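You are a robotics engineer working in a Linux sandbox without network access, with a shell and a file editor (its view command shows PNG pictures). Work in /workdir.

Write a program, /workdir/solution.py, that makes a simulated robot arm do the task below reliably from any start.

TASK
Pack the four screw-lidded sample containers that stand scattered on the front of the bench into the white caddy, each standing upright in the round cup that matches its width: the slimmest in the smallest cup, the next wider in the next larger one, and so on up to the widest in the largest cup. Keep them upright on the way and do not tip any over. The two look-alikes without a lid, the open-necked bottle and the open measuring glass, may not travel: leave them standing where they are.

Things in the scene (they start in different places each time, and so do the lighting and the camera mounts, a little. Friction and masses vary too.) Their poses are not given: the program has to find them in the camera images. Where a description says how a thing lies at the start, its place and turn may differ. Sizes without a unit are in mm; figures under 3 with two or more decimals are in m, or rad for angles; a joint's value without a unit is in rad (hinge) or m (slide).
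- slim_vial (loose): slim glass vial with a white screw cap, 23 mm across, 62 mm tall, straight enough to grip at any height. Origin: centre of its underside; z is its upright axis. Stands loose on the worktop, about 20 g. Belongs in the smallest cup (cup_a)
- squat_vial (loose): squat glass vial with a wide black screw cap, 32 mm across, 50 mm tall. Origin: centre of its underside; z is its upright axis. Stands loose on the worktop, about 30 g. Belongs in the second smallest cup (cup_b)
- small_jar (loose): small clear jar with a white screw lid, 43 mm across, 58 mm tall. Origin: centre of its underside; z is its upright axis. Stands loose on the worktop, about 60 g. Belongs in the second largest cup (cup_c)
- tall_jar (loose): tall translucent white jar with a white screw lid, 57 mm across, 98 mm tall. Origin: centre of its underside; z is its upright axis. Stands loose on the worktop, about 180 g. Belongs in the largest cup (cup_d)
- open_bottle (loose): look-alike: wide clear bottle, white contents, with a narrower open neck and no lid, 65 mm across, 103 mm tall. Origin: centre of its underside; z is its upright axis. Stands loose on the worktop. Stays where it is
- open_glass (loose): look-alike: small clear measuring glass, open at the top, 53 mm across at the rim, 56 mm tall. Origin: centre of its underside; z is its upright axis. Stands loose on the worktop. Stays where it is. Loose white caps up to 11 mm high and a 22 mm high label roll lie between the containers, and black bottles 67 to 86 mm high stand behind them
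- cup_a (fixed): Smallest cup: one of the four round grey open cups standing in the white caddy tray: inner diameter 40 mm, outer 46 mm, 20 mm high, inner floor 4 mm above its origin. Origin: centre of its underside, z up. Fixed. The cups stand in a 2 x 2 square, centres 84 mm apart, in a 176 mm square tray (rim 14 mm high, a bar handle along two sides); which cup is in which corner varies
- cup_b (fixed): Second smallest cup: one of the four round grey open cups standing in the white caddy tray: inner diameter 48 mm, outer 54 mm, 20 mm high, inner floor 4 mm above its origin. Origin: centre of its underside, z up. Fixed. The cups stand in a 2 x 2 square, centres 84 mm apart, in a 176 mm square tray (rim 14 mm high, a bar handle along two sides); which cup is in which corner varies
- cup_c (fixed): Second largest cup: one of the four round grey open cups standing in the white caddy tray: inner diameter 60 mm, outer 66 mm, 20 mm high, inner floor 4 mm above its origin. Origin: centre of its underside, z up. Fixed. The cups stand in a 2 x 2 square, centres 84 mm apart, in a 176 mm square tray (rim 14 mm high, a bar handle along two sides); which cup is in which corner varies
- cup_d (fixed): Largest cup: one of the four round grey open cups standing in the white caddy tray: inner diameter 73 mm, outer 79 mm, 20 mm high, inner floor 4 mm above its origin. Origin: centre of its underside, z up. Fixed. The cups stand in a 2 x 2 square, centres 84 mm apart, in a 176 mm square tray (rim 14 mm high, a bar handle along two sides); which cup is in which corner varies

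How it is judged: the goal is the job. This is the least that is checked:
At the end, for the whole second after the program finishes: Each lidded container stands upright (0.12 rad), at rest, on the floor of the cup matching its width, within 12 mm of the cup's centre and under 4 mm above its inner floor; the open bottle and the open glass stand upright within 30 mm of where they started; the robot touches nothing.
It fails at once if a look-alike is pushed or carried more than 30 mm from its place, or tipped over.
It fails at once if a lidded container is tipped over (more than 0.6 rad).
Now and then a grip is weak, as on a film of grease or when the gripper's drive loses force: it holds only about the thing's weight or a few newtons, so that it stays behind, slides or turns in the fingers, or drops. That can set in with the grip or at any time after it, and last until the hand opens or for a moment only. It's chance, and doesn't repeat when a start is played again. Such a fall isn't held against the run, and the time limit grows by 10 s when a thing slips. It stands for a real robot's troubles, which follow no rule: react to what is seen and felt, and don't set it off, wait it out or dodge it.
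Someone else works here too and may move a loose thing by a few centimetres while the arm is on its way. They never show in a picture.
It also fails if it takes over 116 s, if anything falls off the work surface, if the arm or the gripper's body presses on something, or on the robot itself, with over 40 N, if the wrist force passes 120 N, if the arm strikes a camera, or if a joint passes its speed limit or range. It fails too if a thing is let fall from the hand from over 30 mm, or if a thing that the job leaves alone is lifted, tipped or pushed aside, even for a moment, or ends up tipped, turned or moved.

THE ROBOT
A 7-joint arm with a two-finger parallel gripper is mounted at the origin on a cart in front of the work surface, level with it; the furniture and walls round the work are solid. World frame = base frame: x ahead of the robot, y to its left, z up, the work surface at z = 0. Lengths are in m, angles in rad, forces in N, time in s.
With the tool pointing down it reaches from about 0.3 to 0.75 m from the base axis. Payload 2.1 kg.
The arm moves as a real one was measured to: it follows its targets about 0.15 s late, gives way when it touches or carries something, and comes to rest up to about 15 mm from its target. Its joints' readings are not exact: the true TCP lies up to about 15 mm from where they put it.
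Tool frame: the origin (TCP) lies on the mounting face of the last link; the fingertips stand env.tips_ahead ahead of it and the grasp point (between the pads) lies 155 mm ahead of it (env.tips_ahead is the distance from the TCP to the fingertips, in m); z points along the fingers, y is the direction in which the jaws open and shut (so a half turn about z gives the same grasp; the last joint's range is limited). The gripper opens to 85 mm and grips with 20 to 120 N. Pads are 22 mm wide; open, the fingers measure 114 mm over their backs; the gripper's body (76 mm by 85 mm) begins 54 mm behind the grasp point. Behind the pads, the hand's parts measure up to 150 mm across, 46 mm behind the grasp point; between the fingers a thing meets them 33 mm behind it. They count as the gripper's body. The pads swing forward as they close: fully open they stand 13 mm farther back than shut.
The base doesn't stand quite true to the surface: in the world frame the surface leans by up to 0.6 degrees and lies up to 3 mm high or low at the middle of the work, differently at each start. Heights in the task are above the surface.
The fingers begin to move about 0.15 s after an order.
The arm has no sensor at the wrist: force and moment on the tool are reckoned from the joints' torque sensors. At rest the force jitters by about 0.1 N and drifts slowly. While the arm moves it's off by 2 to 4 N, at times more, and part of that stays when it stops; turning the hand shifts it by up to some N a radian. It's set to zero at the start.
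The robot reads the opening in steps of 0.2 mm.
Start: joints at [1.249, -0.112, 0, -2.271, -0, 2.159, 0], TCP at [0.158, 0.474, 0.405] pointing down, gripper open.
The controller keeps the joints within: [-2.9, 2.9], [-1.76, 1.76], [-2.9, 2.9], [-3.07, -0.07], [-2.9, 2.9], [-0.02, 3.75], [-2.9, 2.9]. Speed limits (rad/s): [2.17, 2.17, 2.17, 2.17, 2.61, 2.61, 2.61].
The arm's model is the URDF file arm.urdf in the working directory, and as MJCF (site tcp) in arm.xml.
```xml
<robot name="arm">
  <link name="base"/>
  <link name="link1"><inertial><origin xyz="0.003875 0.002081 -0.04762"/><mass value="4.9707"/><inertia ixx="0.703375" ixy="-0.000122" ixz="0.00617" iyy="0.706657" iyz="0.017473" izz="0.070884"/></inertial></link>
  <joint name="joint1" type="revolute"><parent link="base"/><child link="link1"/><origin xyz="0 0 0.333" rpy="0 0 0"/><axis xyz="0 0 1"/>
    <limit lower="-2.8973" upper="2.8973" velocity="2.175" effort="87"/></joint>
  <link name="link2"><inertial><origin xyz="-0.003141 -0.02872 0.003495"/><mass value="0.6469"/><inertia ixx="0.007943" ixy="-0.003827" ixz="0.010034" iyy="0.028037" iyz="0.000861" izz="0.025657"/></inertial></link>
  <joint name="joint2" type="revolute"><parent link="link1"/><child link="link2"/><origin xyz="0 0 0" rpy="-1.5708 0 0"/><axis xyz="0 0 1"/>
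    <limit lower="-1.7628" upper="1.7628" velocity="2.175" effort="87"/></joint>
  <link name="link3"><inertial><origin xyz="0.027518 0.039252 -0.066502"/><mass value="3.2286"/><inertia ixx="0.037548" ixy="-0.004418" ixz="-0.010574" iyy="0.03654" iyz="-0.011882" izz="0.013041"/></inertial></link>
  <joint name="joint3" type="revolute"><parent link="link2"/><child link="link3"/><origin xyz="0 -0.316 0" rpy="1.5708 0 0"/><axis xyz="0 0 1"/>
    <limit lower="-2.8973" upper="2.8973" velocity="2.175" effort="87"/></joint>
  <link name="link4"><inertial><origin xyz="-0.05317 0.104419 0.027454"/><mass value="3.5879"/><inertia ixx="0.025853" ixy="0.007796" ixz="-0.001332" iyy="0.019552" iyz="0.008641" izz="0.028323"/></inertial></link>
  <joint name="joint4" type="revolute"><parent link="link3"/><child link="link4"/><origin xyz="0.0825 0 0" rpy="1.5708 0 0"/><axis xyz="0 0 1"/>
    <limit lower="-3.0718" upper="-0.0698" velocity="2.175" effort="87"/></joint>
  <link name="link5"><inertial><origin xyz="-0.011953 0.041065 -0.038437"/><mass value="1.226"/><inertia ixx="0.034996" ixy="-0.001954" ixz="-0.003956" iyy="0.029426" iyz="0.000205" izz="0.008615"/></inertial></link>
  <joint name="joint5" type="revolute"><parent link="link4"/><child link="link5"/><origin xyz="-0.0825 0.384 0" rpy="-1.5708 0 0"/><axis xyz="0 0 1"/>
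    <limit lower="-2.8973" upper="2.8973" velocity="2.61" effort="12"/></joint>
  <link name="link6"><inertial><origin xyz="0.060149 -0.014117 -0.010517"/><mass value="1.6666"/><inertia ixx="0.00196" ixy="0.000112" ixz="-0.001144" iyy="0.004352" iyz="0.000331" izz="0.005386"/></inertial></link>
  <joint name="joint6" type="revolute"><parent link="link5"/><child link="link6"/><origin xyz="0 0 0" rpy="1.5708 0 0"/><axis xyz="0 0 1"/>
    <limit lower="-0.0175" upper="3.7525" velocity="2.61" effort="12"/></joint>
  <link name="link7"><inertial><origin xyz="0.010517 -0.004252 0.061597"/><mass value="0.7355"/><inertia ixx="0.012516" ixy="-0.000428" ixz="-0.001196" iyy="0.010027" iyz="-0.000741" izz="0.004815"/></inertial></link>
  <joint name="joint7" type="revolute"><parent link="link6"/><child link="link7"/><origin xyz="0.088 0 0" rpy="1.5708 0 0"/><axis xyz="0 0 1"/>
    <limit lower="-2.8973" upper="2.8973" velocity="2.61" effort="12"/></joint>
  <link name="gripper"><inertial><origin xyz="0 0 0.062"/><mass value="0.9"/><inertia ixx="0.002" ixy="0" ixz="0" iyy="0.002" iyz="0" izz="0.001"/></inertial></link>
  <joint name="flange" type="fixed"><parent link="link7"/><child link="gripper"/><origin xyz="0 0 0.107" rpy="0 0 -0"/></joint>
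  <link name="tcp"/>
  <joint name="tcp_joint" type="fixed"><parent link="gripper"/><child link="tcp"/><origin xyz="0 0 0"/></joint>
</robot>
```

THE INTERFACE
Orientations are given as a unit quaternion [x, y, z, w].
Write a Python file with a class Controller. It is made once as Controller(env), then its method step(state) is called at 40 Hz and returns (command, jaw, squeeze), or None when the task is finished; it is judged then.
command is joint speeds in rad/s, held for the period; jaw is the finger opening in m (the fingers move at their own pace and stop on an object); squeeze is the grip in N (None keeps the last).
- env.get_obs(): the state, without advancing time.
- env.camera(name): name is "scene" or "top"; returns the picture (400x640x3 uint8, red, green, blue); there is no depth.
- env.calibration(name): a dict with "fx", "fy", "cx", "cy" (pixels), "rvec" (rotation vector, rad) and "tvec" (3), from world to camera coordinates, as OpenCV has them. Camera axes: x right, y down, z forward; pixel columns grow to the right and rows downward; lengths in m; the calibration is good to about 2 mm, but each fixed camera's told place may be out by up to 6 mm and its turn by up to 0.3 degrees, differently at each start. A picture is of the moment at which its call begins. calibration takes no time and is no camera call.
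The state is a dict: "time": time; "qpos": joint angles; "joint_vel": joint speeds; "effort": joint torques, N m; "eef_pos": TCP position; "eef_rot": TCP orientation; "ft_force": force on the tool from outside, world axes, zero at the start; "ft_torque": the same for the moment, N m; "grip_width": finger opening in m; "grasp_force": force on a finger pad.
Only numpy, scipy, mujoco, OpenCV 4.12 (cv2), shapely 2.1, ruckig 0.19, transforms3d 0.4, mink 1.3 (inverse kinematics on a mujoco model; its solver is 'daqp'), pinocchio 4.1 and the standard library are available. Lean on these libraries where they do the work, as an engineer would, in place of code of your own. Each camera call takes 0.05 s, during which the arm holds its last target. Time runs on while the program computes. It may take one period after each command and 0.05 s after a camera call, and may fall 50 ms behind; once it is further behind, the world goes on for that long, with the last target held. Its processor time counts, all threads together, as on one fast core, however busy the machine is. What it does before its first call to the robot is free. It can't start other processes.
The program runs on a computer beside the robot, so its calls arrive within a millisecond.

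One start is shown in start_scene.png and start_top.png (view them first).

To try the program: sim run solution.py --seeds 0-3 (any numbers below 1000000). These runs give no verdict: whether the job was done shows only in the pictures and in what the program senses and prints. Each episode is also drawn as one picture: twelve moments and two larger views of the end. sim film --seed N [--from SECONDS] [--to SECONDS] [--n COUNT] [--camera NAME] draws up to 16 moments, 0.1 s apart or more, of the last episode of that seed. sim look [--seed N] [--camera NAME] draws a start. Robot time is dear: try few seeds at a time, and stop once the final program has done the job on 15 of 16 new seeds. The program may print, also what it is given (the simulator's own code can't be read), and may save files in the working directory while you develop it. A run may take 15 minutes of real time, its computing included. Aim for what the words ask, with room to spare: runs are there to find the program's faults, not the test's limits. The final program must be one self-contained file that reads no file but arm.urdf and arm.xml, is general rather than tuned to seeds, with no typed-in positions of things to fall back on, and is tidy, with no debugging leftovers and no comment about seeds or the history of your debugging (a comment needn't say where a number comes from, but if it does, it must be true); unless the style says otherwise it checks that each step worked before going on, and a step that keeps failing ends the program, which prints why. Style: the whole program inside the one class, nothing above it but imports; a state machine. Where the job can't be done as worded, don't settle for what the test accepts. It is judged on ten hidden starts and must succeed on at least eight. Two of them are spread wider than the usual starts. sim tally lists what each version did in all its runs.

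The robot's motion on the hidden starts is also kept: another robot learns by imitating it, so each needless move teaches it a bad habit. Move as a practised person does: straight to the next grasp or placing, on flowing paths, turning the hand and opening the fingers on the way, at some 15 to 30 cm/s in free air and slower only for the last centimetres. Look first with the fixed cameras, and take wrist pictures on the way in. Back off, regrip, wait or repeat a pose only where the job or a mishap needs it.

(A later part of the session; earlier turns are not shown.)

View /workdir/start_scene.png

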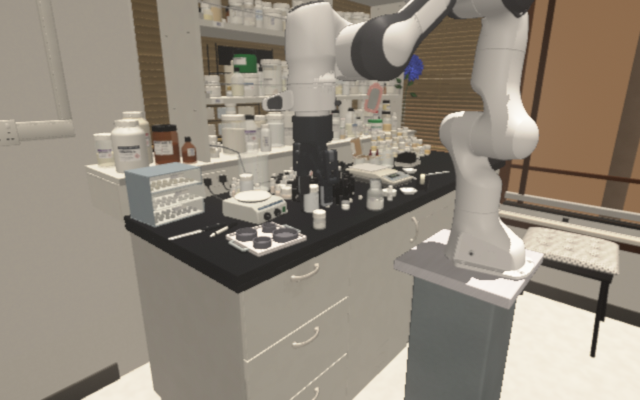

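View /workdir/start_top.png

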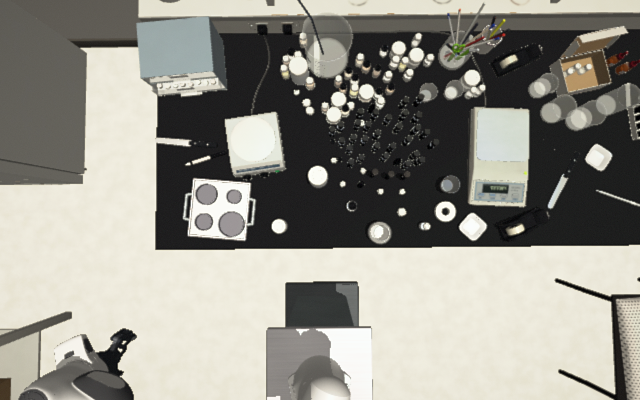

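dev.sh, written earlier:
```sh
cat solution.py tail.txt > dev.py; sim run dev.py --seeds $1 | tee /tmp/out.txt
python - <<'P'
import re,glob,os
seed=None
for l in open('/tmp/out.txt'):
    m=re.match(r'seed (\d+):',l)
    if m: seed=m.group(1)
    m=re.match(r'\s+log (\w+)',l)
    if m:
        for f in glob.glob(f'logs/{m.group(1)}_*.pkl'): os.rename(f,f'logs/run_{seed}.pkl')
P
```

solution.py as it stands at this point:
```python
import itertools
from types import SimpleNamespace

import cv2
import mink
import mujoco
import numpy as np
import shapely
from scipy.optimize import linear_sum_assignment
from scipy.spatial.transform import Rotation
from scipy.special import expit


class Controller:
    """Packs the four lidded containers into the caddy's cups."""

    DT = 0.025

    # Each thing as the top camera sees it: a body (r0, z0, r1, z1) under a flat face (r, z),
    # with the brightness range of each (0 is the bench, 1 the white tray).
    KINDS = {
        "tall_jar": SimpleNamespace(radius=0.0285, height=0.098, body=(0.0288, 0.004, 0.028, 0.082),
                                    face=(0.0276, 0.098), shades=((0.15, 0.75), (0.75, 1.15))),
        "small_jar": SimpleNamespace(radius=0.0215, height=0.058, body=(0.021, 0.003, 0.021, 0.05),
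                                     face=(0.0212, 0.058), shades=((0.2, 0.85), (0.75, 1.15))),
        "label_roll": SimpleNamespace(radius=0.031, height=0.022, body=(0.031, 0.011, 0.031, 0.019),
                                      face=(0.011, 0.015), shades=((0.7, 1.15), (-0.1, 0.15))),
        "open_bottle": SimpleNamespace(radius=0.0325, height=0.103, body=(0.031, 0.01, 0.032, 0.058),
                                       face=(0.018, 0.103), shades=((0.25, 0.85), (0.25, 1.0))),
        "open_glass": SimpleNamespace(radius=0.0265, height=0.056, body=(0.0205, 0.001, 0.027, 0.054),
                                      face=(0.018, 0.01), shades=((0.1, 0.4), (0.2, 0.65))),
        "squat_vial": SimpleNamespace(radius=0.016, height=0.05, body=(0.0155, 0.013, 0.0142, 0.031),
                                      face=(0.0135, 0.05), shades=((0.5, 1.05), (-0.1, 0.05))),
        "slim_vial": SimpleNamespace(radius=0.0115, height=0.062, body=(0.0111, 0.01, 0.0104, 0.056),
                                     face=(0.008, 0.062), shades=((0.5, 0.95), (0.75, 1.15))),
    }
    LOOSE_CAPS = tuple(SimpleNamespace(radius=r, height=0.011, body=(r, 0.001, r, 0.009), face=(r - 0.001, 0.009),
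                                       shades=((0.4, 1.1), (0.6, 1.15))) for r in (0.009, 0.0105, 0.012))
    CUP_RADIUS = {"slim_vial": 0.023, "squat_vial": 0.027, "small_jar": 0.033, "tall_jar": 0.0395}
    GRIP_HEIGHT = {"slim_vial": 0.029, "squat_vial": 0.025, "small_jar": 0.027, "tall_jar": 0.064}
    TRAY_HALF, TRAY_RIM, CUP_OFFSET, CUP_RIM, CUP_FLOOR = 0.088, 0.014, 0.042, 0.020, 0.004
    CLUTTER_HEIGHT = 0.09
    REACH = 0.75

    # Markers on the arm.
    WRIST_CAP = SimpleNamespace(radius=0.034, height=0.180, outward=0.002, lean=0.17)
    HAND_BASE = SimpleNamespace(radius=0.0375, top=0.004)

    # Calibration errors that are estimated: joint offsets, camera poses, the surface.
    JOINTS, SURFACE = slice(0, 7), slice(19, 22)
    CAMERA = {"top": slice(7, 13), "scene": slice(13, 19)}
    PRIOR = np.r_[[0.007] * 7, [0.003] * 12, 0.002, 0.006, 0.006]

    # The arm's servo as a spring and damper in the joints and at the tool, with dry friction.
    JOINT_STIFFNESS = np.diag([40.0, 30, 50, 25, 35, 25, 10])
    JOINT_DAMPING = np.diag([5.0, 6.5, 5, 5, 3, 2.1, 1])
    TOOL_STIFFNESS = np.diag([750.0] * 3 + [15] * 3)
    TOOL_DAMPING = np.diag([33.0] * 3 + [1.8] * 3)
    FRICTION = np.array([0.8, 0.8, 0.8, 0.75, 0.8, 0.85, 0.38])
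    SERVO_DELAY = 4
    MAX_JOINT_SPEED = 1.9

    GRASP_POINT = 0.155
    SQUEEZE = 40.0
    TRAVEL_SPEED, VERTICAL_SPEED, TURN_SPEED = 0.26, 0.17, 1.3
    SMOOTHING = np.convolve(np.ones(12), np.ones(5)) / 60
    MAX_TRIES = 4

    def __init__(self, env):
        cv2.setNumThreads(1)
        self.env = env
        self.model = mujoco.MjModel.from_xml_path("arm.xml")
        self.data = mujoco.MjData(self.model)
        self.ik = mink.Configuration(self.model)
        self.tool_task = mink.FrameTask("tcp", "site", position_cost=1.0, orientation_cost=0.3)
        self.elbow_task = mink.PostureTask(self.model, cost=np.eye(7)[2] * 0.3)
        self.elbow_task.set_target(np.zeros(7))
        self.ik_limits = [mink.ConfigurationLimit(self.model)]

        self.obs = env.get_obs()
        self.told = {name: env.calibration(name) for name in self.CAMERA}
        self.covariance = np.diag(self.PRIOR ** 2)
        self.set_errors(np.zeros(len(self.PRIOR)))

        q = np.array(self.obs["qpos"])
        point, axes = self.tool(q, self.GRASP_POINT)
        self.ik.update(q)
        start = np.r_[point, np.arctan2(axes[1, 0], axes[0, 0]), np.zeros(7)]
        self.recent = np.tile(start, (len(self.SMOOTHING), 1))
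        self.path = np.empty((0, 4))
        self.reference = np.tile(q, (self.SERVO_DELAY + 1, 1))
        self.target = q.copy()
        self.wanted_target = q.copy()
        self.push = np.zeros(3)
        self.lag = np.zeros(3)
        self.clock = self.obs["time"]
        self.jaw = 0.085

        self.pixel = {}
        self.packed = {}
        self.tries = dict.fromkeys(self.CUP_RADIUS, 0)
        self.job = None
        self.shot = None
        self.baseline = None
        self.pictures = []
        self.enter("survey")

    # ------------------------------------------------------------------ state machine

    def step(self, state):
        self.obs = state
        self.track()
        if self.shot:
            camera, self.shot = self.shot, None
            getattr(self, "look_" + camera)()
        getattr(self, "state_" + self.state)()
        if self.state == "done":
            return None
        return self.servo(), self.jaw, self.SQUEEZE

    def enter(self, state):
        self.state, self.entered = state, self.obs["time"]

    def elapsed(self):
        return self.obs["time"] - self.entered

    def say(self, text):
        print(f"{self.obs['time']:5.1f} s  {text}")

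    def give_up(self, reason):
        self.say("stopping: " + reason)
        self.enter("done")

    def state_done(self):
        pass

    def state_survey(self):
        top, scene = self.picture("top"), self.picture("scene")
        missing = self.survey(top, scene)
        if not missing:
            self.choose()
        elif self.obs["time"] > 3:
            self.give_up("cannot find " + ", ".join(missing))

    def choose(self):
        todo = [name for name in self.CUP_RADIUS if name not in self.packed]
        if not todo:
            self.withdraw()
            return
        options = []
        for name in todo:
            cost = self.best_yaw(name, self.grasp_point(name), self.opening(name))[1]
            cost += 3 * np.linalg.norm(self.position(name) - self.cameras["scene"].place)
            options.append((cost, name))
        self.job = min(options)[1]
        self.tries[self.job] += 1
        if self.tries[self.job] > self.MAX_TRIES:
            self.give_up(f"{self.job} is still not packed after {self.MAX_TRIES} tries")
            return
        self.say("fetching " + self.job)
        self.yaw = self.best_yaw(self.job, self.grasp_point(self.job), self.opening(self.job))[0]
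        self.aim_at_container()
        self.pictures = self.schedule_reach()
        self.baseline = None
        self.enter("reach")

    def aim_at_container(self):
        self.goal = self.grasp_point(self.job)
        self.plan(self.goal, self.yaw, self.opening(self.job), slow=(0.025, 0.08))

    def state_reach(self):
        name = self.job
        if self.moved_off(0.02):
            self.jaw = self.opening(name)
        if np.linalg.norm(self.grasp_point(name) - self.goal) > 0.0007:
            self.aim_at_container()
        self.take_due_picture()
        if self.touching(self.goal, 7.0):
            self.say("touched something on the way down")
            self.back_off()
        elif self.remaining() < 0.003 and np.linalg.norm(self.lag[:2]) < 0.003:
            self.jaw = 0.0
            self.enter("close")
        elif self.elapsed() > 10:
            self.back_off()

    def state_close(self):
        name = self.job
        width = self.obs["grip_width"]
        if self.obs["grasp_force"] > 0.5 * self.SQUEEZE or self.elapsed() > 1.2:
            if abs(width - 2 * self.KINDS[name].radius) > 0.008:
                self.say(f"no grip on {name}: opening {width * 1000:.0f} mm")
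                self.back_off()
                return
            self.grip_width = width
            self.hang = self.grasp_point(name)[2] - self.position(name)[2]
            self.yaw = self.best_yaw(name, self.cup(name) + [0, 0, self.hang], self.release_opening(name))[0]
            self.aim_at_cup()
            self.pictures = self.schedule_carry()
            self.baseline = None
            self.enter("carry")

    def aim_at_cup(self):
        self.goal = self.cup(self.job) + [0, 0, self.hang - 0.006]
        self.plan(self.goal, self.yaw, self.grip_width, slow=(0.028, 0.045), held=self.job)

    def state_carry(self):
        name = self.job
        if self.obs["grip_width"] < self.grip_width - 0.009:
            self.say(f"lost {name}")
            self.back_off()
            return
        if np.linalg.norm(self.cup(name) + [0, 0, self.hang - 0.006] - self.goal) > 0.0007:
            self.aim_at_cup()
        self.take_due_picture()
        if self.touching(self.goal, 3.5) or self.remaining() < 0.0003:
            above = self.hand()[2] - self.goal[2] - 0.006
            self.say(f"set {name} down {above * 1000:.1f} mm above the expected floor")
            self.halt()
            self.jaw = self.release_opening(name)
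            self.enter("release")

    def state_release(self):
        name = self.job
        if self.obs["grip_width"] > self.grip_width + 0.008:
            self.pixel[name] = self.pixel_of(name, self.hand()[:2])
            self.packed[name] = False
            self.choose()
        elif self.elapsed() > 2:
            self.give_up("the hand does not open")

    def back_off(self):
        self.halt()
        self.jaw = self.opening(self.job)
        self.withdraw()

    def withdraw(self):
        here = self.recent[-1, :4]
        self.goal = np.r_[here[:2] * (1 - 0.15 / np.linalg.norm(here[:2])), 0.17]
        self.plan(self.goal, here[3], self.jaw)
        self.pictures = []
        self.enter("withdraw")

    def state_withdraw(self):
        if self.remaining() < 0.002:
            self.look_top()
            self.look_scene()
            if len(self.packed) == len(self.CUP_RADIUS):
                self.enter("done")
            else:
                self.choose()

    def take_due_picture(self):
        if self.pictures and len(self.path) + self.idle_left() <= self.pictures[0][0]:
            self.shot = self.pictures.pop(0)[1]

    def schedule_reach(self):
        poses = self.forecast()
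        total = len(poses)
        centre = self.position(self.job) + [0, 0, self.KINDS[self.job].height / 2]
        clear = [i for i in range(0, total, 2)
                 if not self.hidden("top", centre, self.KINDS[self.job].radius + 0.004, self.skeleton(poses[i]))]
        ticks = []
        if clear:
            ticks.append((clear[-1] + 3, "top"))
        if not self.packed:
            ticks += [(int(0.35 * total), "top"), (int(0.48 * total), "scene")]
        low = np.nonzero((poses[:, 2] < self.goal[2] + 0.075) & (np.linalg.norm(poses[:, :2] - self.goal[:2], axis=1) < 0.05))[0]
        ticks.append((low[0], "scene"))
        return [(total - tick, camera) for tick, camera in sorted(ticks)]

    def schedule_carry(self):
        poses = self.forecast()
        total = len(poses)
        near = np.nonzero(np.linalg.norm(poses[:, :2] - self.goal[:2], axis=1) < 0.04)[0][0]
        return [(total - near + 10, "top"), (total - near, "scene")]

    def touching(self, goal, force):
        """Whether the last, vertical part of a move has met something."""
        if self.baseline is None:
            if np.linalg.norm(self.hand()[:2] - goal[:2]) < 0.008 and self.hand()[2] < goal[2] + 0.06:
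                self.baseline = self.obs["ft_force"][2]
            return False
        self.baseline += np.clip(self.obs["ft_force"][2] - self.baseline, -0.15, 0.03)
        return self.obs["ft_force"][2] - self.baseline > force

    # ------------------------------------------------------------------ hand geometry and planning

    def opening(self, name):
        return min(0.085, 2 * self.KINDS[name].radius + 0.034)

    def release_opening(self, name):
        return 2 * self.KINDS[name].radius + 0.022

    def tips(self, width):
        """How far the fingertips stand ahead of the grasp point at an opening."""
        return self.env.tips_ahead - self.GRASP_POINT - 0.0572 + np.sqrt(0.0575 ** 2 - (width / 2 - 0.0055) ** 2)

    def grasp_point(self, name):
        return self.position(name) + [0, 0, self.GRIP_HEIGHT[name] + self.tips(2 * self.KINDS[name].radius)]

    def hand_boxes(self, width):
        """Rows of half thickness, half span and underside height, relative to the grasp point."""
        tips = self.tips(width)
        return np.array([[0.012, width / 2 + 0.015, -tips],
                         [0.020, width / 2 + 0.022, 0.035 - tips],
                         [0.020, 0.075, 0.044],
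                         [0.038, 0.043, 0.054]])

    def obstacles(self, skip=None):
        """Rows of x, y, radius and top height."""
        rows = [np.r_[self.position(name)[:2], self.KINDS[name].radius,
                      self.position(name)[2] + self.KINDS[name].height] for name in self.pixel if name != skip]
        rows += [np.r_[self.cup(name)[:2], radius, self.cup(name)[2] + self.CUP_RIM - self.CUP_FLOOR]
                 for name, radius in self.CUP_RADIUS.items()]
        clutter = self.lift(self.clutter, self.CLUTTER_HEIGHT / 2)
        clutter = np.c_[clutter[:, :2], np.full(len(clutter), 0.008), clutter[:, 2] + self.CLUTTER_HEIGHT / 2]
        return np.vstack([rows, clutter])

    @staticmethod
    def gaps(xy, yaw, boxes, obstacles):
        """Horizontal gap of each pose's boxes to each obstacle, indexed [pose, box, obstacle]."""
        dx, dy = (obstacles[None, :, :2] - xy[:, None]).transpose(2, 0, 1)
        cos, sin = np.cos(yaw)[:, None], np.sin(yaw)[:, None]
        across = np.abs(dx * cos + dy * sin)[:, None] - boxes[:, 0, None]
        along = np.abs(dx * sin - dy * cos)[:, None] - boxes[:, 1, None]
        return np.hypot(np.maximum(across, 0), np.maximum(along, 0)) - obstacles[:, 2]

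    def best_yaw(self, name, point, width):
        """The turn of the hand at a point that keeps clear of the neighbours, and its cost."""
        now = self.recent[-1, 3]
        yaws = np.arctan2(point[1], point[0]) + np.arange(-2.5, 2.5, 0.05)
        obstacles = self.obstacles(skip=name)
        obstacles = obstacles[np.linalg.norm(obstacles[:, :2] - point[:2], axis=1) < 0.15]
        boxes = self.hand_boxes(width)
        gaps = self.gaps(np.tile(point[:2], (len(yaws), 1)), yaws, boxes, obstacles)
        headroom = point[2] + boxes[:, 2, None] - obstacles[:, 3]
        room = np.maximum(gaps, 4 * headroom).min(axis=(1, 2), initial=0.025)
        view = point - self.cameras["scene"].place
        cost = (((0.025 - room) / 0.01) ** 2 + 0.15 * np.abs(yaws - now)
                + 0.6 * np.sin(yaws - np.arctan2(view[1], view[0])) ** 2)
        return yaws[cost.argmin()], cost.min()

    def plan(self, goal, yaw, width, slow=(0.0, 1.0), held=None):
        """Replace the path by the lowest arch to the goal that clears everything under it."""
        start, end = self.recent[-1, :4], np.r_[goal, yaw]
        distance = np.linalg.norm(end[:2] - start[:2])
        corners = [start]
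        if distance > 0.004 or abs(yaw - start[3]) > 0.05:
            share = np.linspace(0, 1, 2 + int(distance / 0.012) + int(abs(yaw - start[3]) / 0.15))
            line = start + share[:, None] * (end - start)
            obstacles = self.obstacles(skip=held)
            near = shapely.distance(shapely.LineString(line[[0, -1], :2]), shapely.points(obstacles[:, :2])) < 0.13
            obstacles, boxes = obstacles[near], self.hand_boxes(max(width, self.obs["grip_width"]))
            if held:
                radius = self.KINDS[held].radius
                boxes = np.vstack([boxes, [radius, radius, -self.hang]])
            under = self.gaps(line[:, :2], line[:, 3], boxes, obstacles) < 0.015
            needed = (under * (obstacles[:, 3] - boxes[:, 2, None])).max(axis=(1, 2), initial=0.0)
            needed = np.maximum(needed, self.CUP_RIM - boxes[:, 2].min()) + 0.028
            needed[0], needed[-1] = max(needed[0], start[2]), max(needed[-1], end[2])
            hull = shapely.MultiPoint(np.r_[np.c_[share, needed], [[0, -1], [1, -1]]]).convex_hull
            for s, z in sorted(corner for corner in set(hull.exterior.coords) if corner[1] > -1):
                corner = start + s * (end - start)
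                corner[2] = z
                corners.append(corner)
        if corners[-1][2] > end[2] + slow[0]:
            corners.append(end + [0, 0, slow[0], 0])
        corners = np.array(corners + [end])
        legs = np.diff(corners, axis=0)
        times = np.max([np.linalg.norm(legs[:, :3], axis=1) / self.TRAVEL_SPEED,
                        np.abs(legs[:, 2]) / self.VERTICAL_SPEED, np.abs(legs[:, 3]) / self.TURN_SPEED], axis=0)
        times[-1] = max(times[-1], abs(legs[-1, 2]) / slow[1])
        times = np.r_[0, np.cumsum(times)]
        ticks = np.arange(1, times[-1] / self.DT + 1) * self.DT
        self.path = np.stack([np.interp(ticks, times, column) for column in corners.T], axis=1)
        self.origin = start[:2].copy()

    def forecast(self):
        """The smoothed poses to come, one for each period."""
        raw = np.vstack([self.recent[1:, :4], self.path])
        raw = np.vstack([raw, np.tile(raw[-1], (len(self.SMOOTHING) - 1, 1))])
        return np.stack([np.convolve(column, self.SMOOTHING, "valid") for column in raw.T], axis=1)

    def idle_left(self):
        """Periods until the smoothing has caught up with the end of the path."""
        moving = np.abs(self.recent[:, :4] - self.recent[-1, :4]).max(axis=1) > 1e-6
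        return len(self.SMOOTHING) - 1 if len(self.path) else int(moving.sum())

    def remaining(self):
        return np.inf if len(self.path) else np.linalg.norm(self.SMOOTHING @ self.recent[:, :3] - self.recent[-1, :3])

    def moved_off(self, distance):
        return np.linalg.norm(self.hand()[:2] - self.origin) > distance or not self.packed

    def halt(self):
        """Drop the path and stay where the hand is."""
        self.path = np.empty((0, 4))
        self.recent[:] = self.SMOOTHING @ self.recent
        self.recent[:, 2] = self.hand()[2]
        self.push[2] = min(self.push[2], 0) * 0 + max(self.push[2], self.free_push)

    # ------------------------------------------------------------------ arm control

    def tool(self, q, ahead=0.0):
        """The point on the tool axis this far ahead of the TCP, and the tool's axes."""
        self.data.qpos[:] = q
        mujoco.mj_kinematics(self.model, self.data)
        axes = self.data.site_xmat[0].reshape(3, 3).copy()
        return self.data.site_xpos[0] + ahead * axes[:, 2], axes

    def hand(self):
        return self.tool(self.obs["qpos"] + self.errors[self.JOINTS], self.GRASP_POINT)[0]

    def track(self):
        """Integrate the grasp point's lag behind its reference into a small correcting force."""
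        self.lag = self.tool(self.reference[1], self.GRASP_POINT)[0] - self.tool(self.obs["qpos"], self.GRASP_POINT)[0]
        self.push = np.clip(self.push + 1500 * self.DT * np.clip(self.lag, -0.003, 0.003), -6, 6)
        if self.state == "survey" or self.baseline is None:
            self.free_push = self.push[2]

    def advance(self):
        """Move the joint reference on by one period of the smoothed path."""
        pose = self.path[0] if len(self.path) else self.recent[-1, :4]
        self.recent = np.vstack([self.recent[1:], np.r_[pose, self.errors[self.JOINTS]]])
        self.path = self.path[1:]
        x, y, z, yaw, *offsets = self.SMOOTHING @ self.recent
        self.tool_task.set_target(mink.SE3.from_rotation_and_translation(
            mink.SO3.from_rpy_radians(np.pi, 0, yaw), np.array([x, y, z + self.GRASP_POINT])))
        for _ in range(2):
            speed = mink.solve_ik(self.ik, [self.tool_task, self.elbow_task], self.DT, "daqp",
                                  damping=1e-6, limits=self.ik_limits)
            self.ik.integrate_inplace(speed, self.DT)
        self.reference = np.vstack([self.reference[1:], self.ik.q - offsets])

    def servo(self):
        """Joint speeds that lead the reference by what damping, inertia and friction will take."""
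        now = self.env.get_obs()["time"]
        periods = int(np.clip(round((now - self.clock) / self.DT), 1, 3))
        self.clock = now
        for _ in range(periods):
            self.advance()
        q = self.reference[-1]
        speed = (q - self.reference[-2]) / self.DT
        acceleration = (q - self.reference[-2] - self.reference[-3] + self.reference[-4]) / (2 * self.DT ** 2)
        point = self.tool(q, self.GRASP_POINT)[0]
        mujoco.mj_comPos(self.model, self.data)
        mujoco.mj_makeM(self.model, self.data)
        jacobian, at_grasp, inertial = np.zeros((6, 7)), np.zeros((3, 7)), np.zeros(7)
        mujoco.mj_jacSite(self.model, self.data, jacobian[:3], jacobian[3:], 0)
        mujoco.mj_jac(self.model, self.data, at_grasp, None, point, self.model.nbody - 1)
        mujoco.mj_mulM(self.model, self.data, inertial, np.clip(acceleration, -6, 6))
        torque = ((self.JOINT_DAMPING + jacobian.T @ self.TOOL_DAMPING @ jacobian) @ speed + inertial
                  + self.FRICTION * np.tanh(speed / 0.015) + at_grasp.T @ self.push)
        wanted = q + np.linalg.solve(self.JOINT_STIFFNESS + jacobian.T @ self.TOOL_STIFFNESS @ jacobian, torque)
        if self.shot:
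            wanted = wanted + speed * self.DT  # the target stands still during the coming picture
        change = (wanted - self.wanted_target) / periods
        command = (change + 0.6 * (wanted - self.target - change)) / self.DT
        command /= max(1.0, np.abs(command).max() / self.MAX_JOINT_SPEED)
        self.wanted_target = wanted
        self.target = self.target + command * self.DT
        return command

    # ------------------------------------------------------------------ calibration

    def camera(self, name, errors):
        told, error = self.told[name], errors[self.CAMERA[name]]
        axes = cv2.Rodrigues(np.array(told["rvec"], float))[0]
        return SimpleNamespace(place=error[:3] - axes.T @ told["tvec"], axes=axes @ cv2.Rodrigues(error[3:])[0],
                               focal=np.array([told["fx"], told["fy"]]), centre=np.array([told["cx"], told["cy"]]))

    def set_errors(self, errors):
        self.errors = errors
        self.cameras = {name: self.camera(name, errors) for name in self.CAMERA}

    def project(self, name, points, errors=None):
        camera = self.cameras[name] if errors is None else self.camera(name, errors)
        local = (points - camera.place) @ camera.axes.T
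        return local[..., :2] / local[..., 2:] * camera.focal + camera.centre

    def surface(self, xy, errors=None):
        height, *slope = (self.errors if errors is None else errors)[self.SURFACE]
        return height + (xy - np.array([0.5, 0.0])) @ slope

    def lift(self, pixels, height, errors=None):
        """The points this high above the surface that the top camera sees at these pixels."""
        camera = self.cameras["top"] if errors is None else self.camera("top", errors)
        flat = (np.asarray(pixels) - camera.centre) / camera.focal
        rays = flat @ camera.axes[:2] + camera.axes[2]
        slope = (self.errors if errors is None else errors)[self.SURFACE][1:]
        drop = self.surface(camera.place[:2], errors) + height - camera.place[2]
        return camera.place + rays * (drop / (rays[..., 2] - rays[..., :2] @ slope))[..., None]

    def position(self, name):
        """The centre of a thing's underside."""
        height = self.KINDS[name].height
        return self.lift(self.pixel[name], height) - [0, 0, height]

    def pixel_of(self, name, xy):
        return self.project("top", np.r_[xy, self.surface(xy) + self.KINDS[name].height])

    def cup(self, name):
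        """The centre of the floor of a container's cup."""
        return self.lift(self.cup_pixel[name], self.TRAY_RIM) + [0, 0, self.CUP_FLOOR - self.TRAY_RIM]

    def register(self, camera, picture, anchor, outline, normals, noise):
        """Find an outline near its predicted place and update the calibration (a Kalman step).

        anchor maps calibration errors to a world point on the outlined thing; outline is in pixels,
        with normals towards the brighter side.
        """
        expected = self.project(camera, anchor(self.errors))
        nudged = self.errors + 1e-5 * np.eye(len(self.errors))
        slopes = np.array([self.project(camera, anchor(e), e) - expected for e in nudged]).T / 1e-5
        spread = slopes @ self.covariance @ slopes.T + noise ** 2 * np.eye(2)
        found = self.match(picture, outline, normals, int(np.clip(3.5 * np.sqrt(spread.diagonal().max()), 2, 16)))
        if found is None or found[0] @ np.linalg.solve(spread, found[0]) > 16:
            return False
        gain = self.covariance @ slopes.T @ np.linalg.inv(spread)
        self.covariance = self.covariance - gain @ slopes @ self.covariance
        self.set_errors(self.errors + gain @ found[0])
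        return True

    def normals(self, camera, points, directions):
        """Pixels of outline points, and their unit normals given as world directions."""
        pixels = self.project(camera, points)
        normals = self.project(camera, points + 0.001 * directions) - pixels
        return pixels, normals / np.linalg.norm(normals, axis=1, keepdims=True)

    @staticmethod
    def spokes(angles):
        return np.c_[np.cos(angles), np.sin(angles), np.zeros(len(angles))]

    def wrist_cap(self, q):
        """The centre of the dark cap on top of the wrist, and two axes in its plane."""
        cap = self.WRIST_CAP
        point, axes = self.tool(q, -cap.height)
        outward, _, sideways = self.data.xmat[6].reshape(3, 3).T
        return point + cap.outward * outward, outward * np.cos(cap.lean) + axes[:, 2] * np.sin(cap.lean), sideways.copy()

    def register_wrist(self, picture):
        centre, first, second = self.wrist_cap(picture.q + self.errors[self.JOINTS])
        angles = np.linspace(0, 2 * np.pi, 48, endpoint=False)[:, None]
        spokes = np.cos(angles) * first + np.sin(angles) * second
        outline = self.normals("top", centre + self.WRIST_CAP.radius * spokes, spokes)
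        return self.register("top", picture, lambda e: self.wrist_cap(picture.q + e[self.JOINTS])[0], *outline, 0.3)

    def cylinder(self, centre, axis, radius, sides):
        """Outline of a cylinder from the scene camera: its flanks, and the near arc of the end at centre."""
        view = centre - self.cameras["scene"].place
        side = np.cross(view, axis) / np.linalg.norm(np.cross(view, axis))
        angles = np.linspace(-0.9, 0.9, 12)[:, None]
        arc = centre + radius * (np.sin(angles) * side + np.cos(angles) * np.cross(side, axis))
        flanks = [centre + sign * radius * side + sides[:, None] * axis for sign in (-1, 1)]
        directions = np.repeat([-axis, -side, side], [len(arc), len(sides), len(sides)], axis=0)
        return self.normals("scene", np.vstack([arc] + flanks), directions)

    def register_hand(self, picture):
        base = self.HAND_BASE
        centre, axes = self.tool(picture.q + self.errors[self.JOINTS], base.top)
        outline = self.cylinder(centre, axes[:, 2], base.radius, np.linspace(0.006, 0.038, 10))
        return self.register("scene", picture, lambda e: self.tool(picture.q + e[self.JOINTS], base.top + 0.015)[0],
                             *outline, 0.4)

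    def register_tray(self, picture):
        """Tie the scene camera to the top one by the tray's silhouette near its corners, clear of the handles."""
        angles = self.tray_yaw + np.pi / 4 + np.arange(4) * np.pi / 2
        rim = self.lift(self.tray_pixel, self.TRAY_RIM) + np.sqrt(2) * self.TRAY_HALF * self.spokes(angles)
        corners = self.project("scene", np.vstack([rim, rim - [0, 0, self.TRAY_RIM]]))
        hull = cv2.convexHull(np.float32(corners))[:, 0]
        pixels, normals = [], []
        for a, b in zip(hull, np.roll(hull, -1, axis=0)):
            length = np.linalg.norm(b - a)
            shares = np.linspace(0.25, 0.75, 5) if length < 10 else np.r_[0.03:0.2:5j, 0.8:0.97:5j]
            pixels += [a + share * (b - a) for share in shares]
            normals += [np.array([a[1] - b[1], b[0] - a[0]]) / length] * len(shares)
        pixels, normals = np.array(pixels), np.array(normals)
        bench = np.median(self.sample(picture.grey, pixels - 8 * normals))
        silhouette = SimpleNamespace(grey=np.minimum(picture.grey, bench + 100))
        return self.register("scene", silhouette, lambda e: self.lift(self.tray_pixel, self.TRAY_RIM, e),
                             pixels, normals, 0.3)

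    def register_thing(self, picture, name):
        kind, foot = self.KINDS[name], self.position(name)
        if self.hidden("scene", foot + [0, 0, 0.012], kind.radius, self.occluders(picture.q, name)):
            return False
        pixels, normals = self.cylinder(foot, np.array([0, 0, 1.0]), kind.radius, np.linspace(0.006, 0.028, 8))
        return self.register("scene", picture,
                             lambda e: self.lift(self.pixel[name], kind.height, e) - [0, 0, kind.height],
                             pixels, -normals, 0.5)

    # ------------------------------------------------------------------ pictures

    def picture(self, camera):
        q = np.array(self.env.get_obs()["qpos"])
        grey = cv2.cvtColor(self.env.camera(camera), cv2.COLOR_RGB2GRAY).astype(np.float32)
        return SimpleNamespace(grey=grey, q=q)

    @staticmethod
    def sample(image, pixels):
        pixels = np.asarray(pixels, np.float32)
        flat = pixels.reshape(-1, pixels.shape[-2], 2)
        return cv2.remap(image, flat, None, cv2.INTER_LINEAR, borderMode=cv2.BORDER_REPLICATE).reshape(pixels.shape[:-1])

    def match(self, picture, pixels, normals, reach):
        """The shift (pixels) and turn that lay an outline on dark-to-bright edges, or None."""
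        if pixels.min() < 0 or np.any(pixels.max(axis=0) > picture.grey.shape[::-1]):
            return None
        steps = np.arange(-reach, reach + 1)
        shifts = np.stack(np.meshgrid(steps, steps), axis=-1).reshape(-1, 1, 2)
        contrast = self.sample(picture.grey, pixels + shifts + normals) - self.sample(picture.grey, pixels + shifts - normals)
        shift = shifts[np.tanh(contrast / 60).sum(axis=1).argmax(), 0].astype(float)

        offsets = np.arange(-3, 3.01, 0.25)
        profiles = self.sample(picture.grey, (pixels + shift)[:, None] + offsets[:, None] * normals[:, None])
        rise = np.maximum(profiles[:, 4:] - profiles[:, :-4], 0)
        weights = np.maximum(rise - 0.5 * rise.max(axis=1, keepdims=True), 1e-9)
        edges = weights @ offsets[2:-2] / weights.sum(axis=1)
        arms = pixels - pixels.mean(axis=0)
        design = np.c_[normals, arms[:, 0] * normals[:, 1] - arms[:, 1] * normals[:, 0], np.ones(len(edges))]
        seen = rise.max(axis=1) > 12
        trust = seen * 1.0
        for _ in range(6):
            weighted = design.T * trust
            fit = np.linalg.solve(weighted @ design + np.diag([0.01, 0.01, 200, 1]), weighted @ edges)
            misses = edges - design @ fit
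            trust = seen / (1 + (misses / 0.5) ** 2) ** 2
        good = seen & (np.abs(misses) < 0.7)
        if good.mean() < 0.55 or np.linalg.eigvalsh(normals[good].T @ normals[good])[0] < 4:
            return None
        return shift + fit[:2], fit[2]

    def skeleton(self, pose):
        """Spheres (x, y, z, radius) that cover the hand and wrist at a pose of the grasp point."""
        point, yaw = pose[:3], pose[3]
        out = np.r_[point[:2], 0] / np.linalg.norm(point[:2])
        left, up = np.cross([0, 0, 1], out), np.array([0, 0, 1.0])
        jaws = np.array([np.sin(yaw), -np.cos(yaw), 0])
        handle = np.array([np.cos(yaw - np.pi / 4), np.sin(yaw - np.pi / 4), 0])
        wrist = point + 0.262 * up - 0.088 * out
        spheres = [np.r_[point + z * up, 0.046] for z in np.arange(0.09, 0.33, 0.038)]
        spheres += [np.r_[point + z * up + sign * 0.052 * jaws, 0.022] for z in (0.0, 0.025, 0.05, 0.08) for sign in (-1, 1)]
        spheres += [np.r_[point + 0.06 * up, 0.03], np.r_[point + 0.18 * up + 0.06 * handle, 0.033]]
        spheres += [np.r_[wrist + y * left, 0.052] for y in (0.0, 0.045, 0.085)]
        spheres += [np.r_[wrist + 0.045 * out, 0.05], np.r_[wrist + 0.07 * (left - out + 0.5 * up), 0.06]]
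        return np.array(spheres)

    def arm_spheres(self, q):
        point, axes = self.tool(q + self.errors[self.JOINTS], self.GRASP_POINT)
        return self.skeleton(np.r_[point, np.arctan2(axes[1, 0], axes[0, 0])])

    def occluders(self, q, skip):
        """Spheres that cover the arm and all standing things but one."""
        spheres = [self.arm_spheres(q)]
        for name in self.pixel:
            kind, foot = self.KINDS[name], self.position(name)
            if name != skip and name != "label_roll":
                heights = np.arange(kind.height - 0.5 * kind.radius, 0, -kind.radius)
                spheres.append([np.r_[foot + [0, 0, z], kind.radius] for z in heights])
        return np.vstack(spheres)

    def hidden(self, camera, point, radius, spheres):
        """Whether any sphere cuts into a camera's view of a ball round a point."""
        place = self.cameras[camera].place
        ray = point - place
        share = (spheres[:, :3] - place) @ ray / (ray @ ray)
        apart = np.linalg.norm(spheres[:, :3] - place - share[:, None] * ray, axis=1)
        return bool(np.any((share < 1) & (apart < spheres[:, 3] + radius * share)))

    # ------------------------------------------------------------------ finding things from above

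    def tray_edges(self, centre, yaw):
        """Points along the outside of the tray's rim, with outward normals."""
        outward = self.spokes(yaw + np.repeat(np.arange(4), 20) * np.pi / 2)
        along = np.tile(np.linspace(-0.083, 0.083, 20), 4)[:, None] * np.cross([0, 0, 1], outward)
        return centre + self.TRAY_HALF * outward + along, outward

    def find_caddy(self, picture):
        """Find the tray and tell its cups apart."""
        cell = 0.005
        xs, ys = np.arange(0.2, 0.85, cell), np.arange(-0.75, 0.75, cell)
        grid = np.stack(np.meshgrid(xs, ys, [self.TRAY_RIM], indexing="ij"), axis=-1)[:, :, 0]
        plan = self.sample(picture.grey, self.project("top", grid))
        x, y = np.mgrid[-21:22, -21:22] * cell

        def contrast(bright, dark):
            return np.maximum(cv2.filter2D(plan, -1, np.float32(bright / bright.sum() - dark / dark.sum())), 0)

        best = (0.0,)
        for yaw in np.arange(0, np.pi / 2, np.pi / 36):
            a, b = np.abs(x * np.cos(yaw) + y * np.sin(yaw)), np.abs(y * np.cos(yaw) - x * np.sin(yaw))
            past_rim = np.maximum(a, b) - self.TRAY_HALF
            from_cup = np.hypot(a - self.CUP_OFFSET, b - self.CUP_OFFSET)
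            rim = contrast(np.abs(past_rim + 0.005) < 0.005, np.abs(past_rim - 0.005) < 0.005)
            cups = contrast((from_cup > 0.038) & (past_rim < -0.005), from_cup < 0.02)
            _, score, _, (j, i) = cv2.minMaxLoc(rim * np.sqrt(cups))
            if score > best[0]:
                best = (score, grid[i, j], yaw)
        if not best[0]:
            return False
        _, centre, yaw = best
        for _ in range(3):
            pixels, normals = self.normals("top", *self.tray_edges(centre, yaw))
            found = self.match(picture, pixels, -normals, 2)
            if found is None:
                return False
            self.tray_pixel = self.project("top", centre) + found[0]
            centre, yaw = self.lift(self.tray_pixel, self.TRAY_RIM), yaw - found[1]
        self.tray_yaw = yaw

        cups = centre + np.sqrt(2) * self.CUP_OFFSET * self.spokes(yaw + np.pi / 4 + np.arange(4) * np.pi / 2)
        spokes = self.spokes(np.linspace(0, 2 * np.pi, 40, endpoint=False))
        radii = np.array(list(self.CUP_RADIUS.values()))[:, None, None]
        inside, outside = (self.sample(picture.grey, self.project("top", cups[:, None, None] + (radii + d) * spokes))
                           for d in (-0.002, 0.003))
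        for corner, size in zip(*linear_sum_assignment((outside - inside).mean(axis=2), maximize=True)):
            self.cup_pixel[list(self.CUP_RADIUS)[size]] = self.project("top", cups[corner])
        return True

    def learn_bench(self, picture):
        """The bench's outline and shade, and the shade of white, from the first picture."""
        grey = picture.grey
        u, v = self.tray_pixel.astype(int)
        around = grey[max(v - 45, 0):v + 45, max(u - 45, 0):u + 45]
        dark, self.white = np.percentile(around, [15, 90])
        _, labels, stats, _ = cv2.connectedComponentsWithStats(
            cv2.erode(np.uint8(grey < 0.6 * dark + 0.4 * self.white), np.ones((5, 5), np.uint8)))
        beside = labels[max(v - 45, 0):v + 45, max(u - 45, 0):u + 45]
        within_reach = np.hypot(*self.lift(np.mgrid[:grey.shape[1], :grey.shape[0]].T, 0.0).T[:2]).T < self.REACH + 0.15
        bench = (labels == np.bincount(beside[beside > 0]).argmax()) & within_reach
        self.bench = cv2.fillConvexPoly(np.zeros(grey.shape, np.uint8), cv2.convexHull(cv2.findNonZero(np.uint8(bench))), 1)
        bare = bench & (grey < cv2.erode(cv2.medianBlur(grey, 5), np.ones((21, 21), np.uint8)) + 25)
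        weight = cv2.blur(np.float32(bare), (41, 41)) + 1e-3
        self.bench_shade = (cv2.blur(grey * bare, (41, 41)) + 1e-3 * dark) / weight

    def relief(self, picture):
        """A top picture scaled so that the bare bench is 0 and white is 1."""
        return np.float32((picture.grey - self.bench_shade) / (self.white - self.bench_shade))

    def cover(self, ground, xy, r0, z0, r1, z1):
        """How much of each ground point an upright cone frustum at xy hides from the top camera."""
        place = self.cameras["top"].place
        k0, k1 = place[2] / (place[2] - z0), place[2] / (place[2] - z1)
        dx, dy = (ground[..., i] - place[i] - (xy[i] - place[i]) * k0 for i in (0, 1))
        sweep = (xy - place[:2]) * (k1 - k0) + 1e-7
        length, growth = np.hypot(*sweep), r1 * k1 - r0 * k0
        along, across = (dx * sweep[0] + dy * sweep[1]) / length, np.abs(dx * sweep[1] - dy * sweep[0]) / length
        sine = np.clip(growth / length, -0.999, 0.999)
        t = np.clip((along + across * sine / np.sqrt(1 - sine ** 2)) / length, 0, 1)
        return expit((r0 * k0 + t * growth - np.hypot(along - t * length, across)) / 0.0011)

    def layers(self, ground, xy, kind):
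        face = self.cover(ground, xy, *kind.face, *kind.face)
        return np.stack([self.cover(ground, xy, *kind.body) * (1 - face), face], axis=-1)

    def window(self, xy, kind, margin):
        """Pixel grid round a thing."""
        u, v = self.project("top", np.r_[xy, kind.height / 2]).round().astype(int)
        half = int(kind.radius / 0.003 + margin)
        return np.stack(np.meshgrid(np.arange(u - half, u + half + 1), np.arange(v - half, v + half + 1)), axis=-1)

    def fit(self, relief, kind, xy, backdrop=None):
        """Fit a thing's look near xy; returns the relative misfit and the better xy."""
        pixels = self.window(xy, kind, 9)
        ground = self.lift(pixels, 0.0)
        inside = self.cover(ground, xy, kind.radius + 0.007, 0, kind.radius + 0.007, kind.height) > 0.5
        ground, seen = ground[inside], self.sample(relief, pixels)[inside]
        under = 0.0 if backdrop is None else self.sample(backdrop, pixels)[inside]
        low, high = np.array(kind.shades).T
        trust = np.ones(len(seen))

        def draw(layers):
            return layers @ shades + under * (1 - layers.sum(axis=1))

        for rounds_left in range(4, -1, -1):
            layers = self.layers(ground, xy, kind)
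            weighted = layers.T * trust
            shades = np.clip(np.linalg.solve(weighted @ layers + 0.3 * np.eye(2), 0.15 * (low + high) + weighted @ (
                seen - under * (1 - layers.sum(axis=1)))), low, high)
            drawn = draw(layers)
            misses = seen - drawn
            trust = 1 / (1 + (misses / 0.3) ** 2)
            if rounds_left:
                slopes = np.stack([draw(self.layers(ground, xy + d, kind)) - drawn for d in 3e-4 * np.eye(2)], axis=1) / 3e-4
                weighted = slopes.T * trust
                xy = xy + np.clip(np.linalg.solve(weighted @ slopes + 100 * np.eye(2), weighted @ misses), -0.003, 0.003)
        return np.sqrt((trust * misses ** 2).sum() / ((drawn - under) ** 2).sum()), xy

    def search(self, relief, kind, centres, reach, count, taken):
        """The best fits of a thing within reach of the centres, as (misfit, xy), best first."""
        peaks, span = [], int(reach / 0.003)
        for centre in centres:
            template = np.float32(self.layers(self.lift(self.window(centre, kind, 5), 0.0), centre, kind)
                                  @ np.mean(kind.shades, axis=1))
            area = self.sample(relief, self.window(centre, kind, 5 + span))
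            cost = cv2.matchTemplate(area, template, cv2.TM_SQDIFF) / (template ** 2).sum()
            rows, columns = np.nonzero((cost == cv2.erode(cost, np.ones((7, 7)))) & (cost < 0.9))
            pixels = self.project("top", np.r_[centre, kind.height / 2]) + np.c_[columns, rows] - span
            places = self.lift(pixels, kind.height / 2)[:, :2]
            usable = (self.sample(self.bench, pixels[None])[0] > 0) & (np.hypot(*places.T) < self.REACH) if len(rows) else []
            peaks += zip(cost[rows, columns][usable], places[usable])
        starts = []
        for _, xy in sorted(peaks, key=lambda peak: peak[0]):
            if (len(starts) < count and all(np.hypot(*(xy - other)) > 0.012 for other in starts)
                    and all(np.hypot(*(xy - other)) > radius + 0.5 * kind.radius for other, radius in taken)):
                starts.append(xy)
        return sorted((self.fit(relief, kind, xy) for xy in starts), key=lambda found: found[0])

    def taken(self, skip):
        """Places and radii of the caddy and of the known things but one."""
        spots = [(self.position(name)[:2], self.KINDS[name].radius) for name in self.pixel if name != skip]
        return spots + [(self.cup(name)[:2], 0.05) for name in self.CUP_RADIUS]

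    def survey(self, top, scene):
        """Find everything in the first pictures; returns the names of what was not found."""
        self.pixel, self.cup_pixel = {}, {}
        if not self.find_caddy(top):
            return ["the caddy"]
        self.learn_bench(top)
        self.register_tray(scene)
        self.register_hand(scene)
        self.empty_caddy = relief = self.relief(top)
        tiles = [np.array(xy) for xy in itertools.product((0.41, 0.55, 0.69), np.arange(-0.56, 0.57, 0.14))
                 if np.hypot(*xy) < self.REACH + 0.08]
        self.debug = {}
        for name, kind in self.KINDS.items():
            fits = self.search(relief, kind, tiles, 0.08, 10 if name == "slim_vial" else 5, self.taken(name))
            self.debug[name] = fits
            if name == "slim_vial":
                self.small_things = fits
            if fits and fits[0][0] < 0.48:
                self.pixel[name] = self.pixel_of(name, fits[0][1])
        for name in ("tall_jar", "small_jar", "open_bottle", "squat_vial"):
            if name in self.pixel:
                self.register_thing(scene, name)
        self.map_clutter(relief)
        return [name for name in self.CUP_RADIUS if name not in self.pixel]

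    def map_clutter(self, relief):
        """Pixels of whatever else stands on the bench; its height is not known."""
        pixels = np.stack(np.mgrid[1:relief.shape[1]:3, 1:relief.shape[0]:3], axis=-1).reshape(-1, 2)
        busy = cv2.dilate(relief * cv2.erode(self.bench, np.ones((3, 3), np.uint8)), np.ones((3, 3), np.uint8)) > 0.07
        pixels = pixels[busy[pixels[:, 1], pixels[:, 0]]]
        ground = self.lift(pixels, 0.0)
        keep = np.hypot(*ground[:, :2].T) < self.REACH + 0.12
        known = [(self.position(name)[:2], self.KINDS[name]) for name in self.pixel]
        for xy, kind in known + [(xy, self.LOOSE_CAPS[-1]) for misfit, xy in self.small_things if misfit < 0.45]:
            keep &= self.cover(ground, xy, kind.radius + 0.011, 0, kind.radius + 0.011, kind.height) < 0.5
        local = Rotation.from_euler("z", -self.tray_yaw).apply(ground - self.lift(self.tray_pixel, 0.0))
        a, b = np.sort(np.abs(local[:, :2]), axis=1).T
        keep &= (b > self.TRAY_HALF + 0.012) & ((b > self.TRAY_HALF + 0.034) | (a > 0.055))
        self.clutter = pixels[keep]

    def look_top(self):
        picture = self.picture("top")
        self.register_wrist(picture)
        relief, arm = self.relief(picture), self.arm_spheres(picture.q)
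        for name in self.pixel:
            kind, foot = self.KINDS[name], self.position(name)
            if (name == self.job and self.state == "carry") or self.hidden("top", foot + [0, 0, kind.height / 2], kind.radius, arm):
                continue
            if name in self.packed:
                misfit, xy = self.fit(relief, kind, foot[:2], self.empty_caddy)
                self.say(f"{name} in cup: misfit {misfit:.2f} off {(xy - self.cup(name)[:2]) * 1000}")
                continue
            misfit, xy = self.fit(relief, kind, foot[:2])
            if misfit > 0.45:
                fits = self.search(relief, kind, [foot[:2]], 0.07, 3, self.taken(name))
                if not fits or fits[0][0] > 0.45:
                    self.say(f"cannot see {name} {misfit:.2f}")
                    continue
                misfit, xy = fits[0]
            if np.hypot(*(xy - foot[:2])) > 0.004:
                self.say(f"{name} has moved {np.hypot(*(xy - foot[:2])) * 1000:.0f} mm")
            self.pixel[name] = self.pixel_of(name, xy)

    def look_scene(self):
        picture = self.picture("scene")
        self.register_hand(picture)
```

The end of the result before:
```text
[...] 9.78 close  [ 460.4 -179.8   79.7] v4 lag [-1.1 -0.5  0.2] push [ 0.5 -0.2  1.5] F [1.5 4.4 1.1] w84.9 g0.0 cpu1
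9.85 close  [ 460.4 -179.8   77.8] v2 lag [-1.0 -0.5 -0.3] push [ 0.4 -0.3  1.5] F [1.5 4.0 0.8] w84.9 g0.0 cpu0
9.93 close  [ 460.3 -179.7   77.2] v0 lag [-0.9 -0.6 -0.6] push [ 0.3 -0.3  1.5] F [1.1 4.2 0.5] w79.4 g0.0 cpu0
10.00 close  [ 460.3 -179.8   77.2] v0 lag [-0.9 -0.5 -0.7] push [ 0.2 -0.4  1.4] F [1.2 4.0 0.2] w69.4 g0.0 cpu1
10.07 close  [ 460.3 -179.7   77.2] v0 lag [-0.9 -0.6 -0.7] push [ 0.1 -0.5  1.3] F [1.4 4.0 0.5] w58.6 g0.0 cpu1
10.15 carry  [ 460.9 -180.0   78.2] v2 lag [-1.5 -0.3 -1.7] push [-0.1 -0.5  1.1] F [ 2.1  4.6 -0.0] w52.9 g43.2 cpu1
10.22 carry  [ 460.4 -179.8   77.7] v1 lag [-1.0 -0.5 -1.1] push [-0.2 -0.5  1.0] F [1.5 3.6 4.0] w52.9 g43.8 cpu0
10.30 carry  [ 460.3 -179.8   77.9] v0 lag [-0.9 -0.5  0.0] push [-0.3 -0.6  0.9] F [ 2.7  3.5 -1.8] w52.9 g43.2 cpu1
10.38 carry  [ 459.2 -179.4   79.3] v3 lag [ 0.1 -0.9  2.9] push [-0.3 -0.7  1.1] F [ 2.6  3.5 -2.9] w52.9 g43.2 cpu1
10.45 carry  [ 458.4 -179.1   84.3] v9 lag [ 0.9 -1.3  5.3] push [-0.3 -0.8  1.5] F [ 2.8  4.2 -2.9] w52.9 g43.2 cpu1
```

```bash
cd /workdir; sed -i 's/= 0.088, 0.014, 0.042, 0.020, 0.004/= 0.088, 0.014, 0.042, 0.024, 0.008/' solution.py; bash dev.sh 2-7 | grep -v "in cup"
```

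```text
seed 2: ran (27.92 s, 0.27 s of it while the program computed)
  peaks (forces smoothed over 0.04 s; joint_speed as a share of its limit): {'wrist_N': 9.71, 'joint_speed': 0.42}; upsets: ['slim_vial was moved 19 mm at 2.1 s']
  printed:
      0.0 s  fetching slim_vial
      5.7 s  set slim_vial down 19.0 mm above the expected floor
      5.9 s  fetching squat_vial
     10.1 s  set squat_vial down 3.7 mm above the expected floor
     10.3 s  fetching tall_jar
     16.6 s  set tall_jar down 4.1 mm above the expected floor
     16.9 s  fetching small_jar
     25.1 s  set small_jar down 4.3 mm above the expected floor
    log ffc2ef
seed 3: ran (24.4 s, 0.23 s of it while the program computed)
  peaks (forces smoothed over 0.04 s; joint_speed as a share of its limit): {'wrist_N': 13.19, 'joint_speed': 0.44}; upsets: ['slim_vial was moved 25 mm at 1.9 s']
  printed:
      0.0 s  fetching small_jar
      2.5 s  slim_vial has moved 25 mm
      5.6 s  set small_jar down 5.8 mm above the expected floor
      5.8 s  fetching slim_vial
      9.8 s  set slim_vial down 4.4 mm above the expected floor
     10.0 s  fetching squat_vial
     14.3 s  set squat_vial down 3.5 mm above the expected floor
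     14.5 s  fetching tall_jar
     21.6 s  set tall_jar down 3.9 mm above the expected floor
    log a9ca92
seed 4: ran (27.27 s, 0.24 s of it while the program computed)
  peaks (forces smoothed over 0.04 s; joint_speed as a share of its limit): {'wrist_N': 11.57, 'joint_speed': 0.42}
  printed:
      0.0 s  fetching tall_jar
      6.0 s  set tall_jar down 2.7 mm above the expected floor
      6.3 s  fetching small_jar
     11.0 s  set small_jar down 3.3 mm above the expected floor
     11.2 s  fetching squat_vial
     16.5 s  set squat_vial down 3.2 mm above the expected floor
     16.7 s  fetching slim_vial
     24.4 s  set slim_vial down 2.0 mm above the expected floor
    log 8b53c4
seed 5: ran (28.2 s, 0.28 s of it while the program computed)
  peaks (forces smoothed over 0.04 s; joint_speed as a share of its limit): {'wrist_N': 12.6, 'joint_speed': 0.44}
  printed:
      0.0 s  fetching tall_jar
      5.3 s  set tall_jar down 4.1 mm above the expected floor
      5.6 s  fetching small_jar
     10.6 s  set small_jar down 4.2 mm above the expected floor
     10.8 s  fetching squat_vial
     18.7 s  set squat_vial down 6.8 mm above the expected floor
     18.9 s  fetching slim_vial
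     25.4 s  set slim_vial down 6.9 mm above the expected floor
    log 7c25fc
seed 6: ran (29.54 s, 0.27 s of it while the program computed)
  peaks (forces smoothed over 0.04 s; joint_speed as a share of its limit): {'wrist_N': 11.21, 'joint_speed': 0.4}
  printed:
      0.0 s  fetching squat_vial
      6.9 s  set squat_vial down 1.6 mm above the expected floor
      7.1 s  fetching slim_vial
     13.9 s  set slim_vial down 2.3 mm above the expected floor
     14.1 s  fetching small_jar
     19.2 s  set small_jar down 3.3 mm above the expected floor
     19.5 s  fetching tall_jar
     26.8 s  set tall_jar down 1.1 mm above the expected floor
    log 781d5b
seed 7: ran (31.63 s, 0.23 s of it while the program computed)
  peaks (forces smoothed over 0.04 s; joint_speed as a share of its limit): {'wrist_N': 10.78, 'joint_speed': 0.4}
  printed:
      0.0 s  fetching tall_jar
      7.7 s  set tall_jar down 5.0 mm above the expected floor
      7.9 s  fetching small_jar
     13.0 s  set small_jar down 4.6 mm above the expected floor
     13.2 s  fetching slim_vial
     21.0 s  set slim_vial down 3.0 mm above the expected floor
     21.2 s  fetching squat_vial
     28.8 s  set squat_vial down 3.3 mm above the expected floor
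    log f766f1
seed 2 drawn, picture: /workdir/pics/film_34_2.png
seed 3 drawn, picture: /workdir/pics/film_34_3.png
seed 4 drawn, picture: /workdir/pics/film_34_4.png
seed 5 drawn, picture: /workdir/pics/film_34_5.png
seed 6 drawn, picture: /workdir/pics/film_34_6.png
seed 7 drawn, picture: /workdir/pics/film_34_7.png
6 run
```

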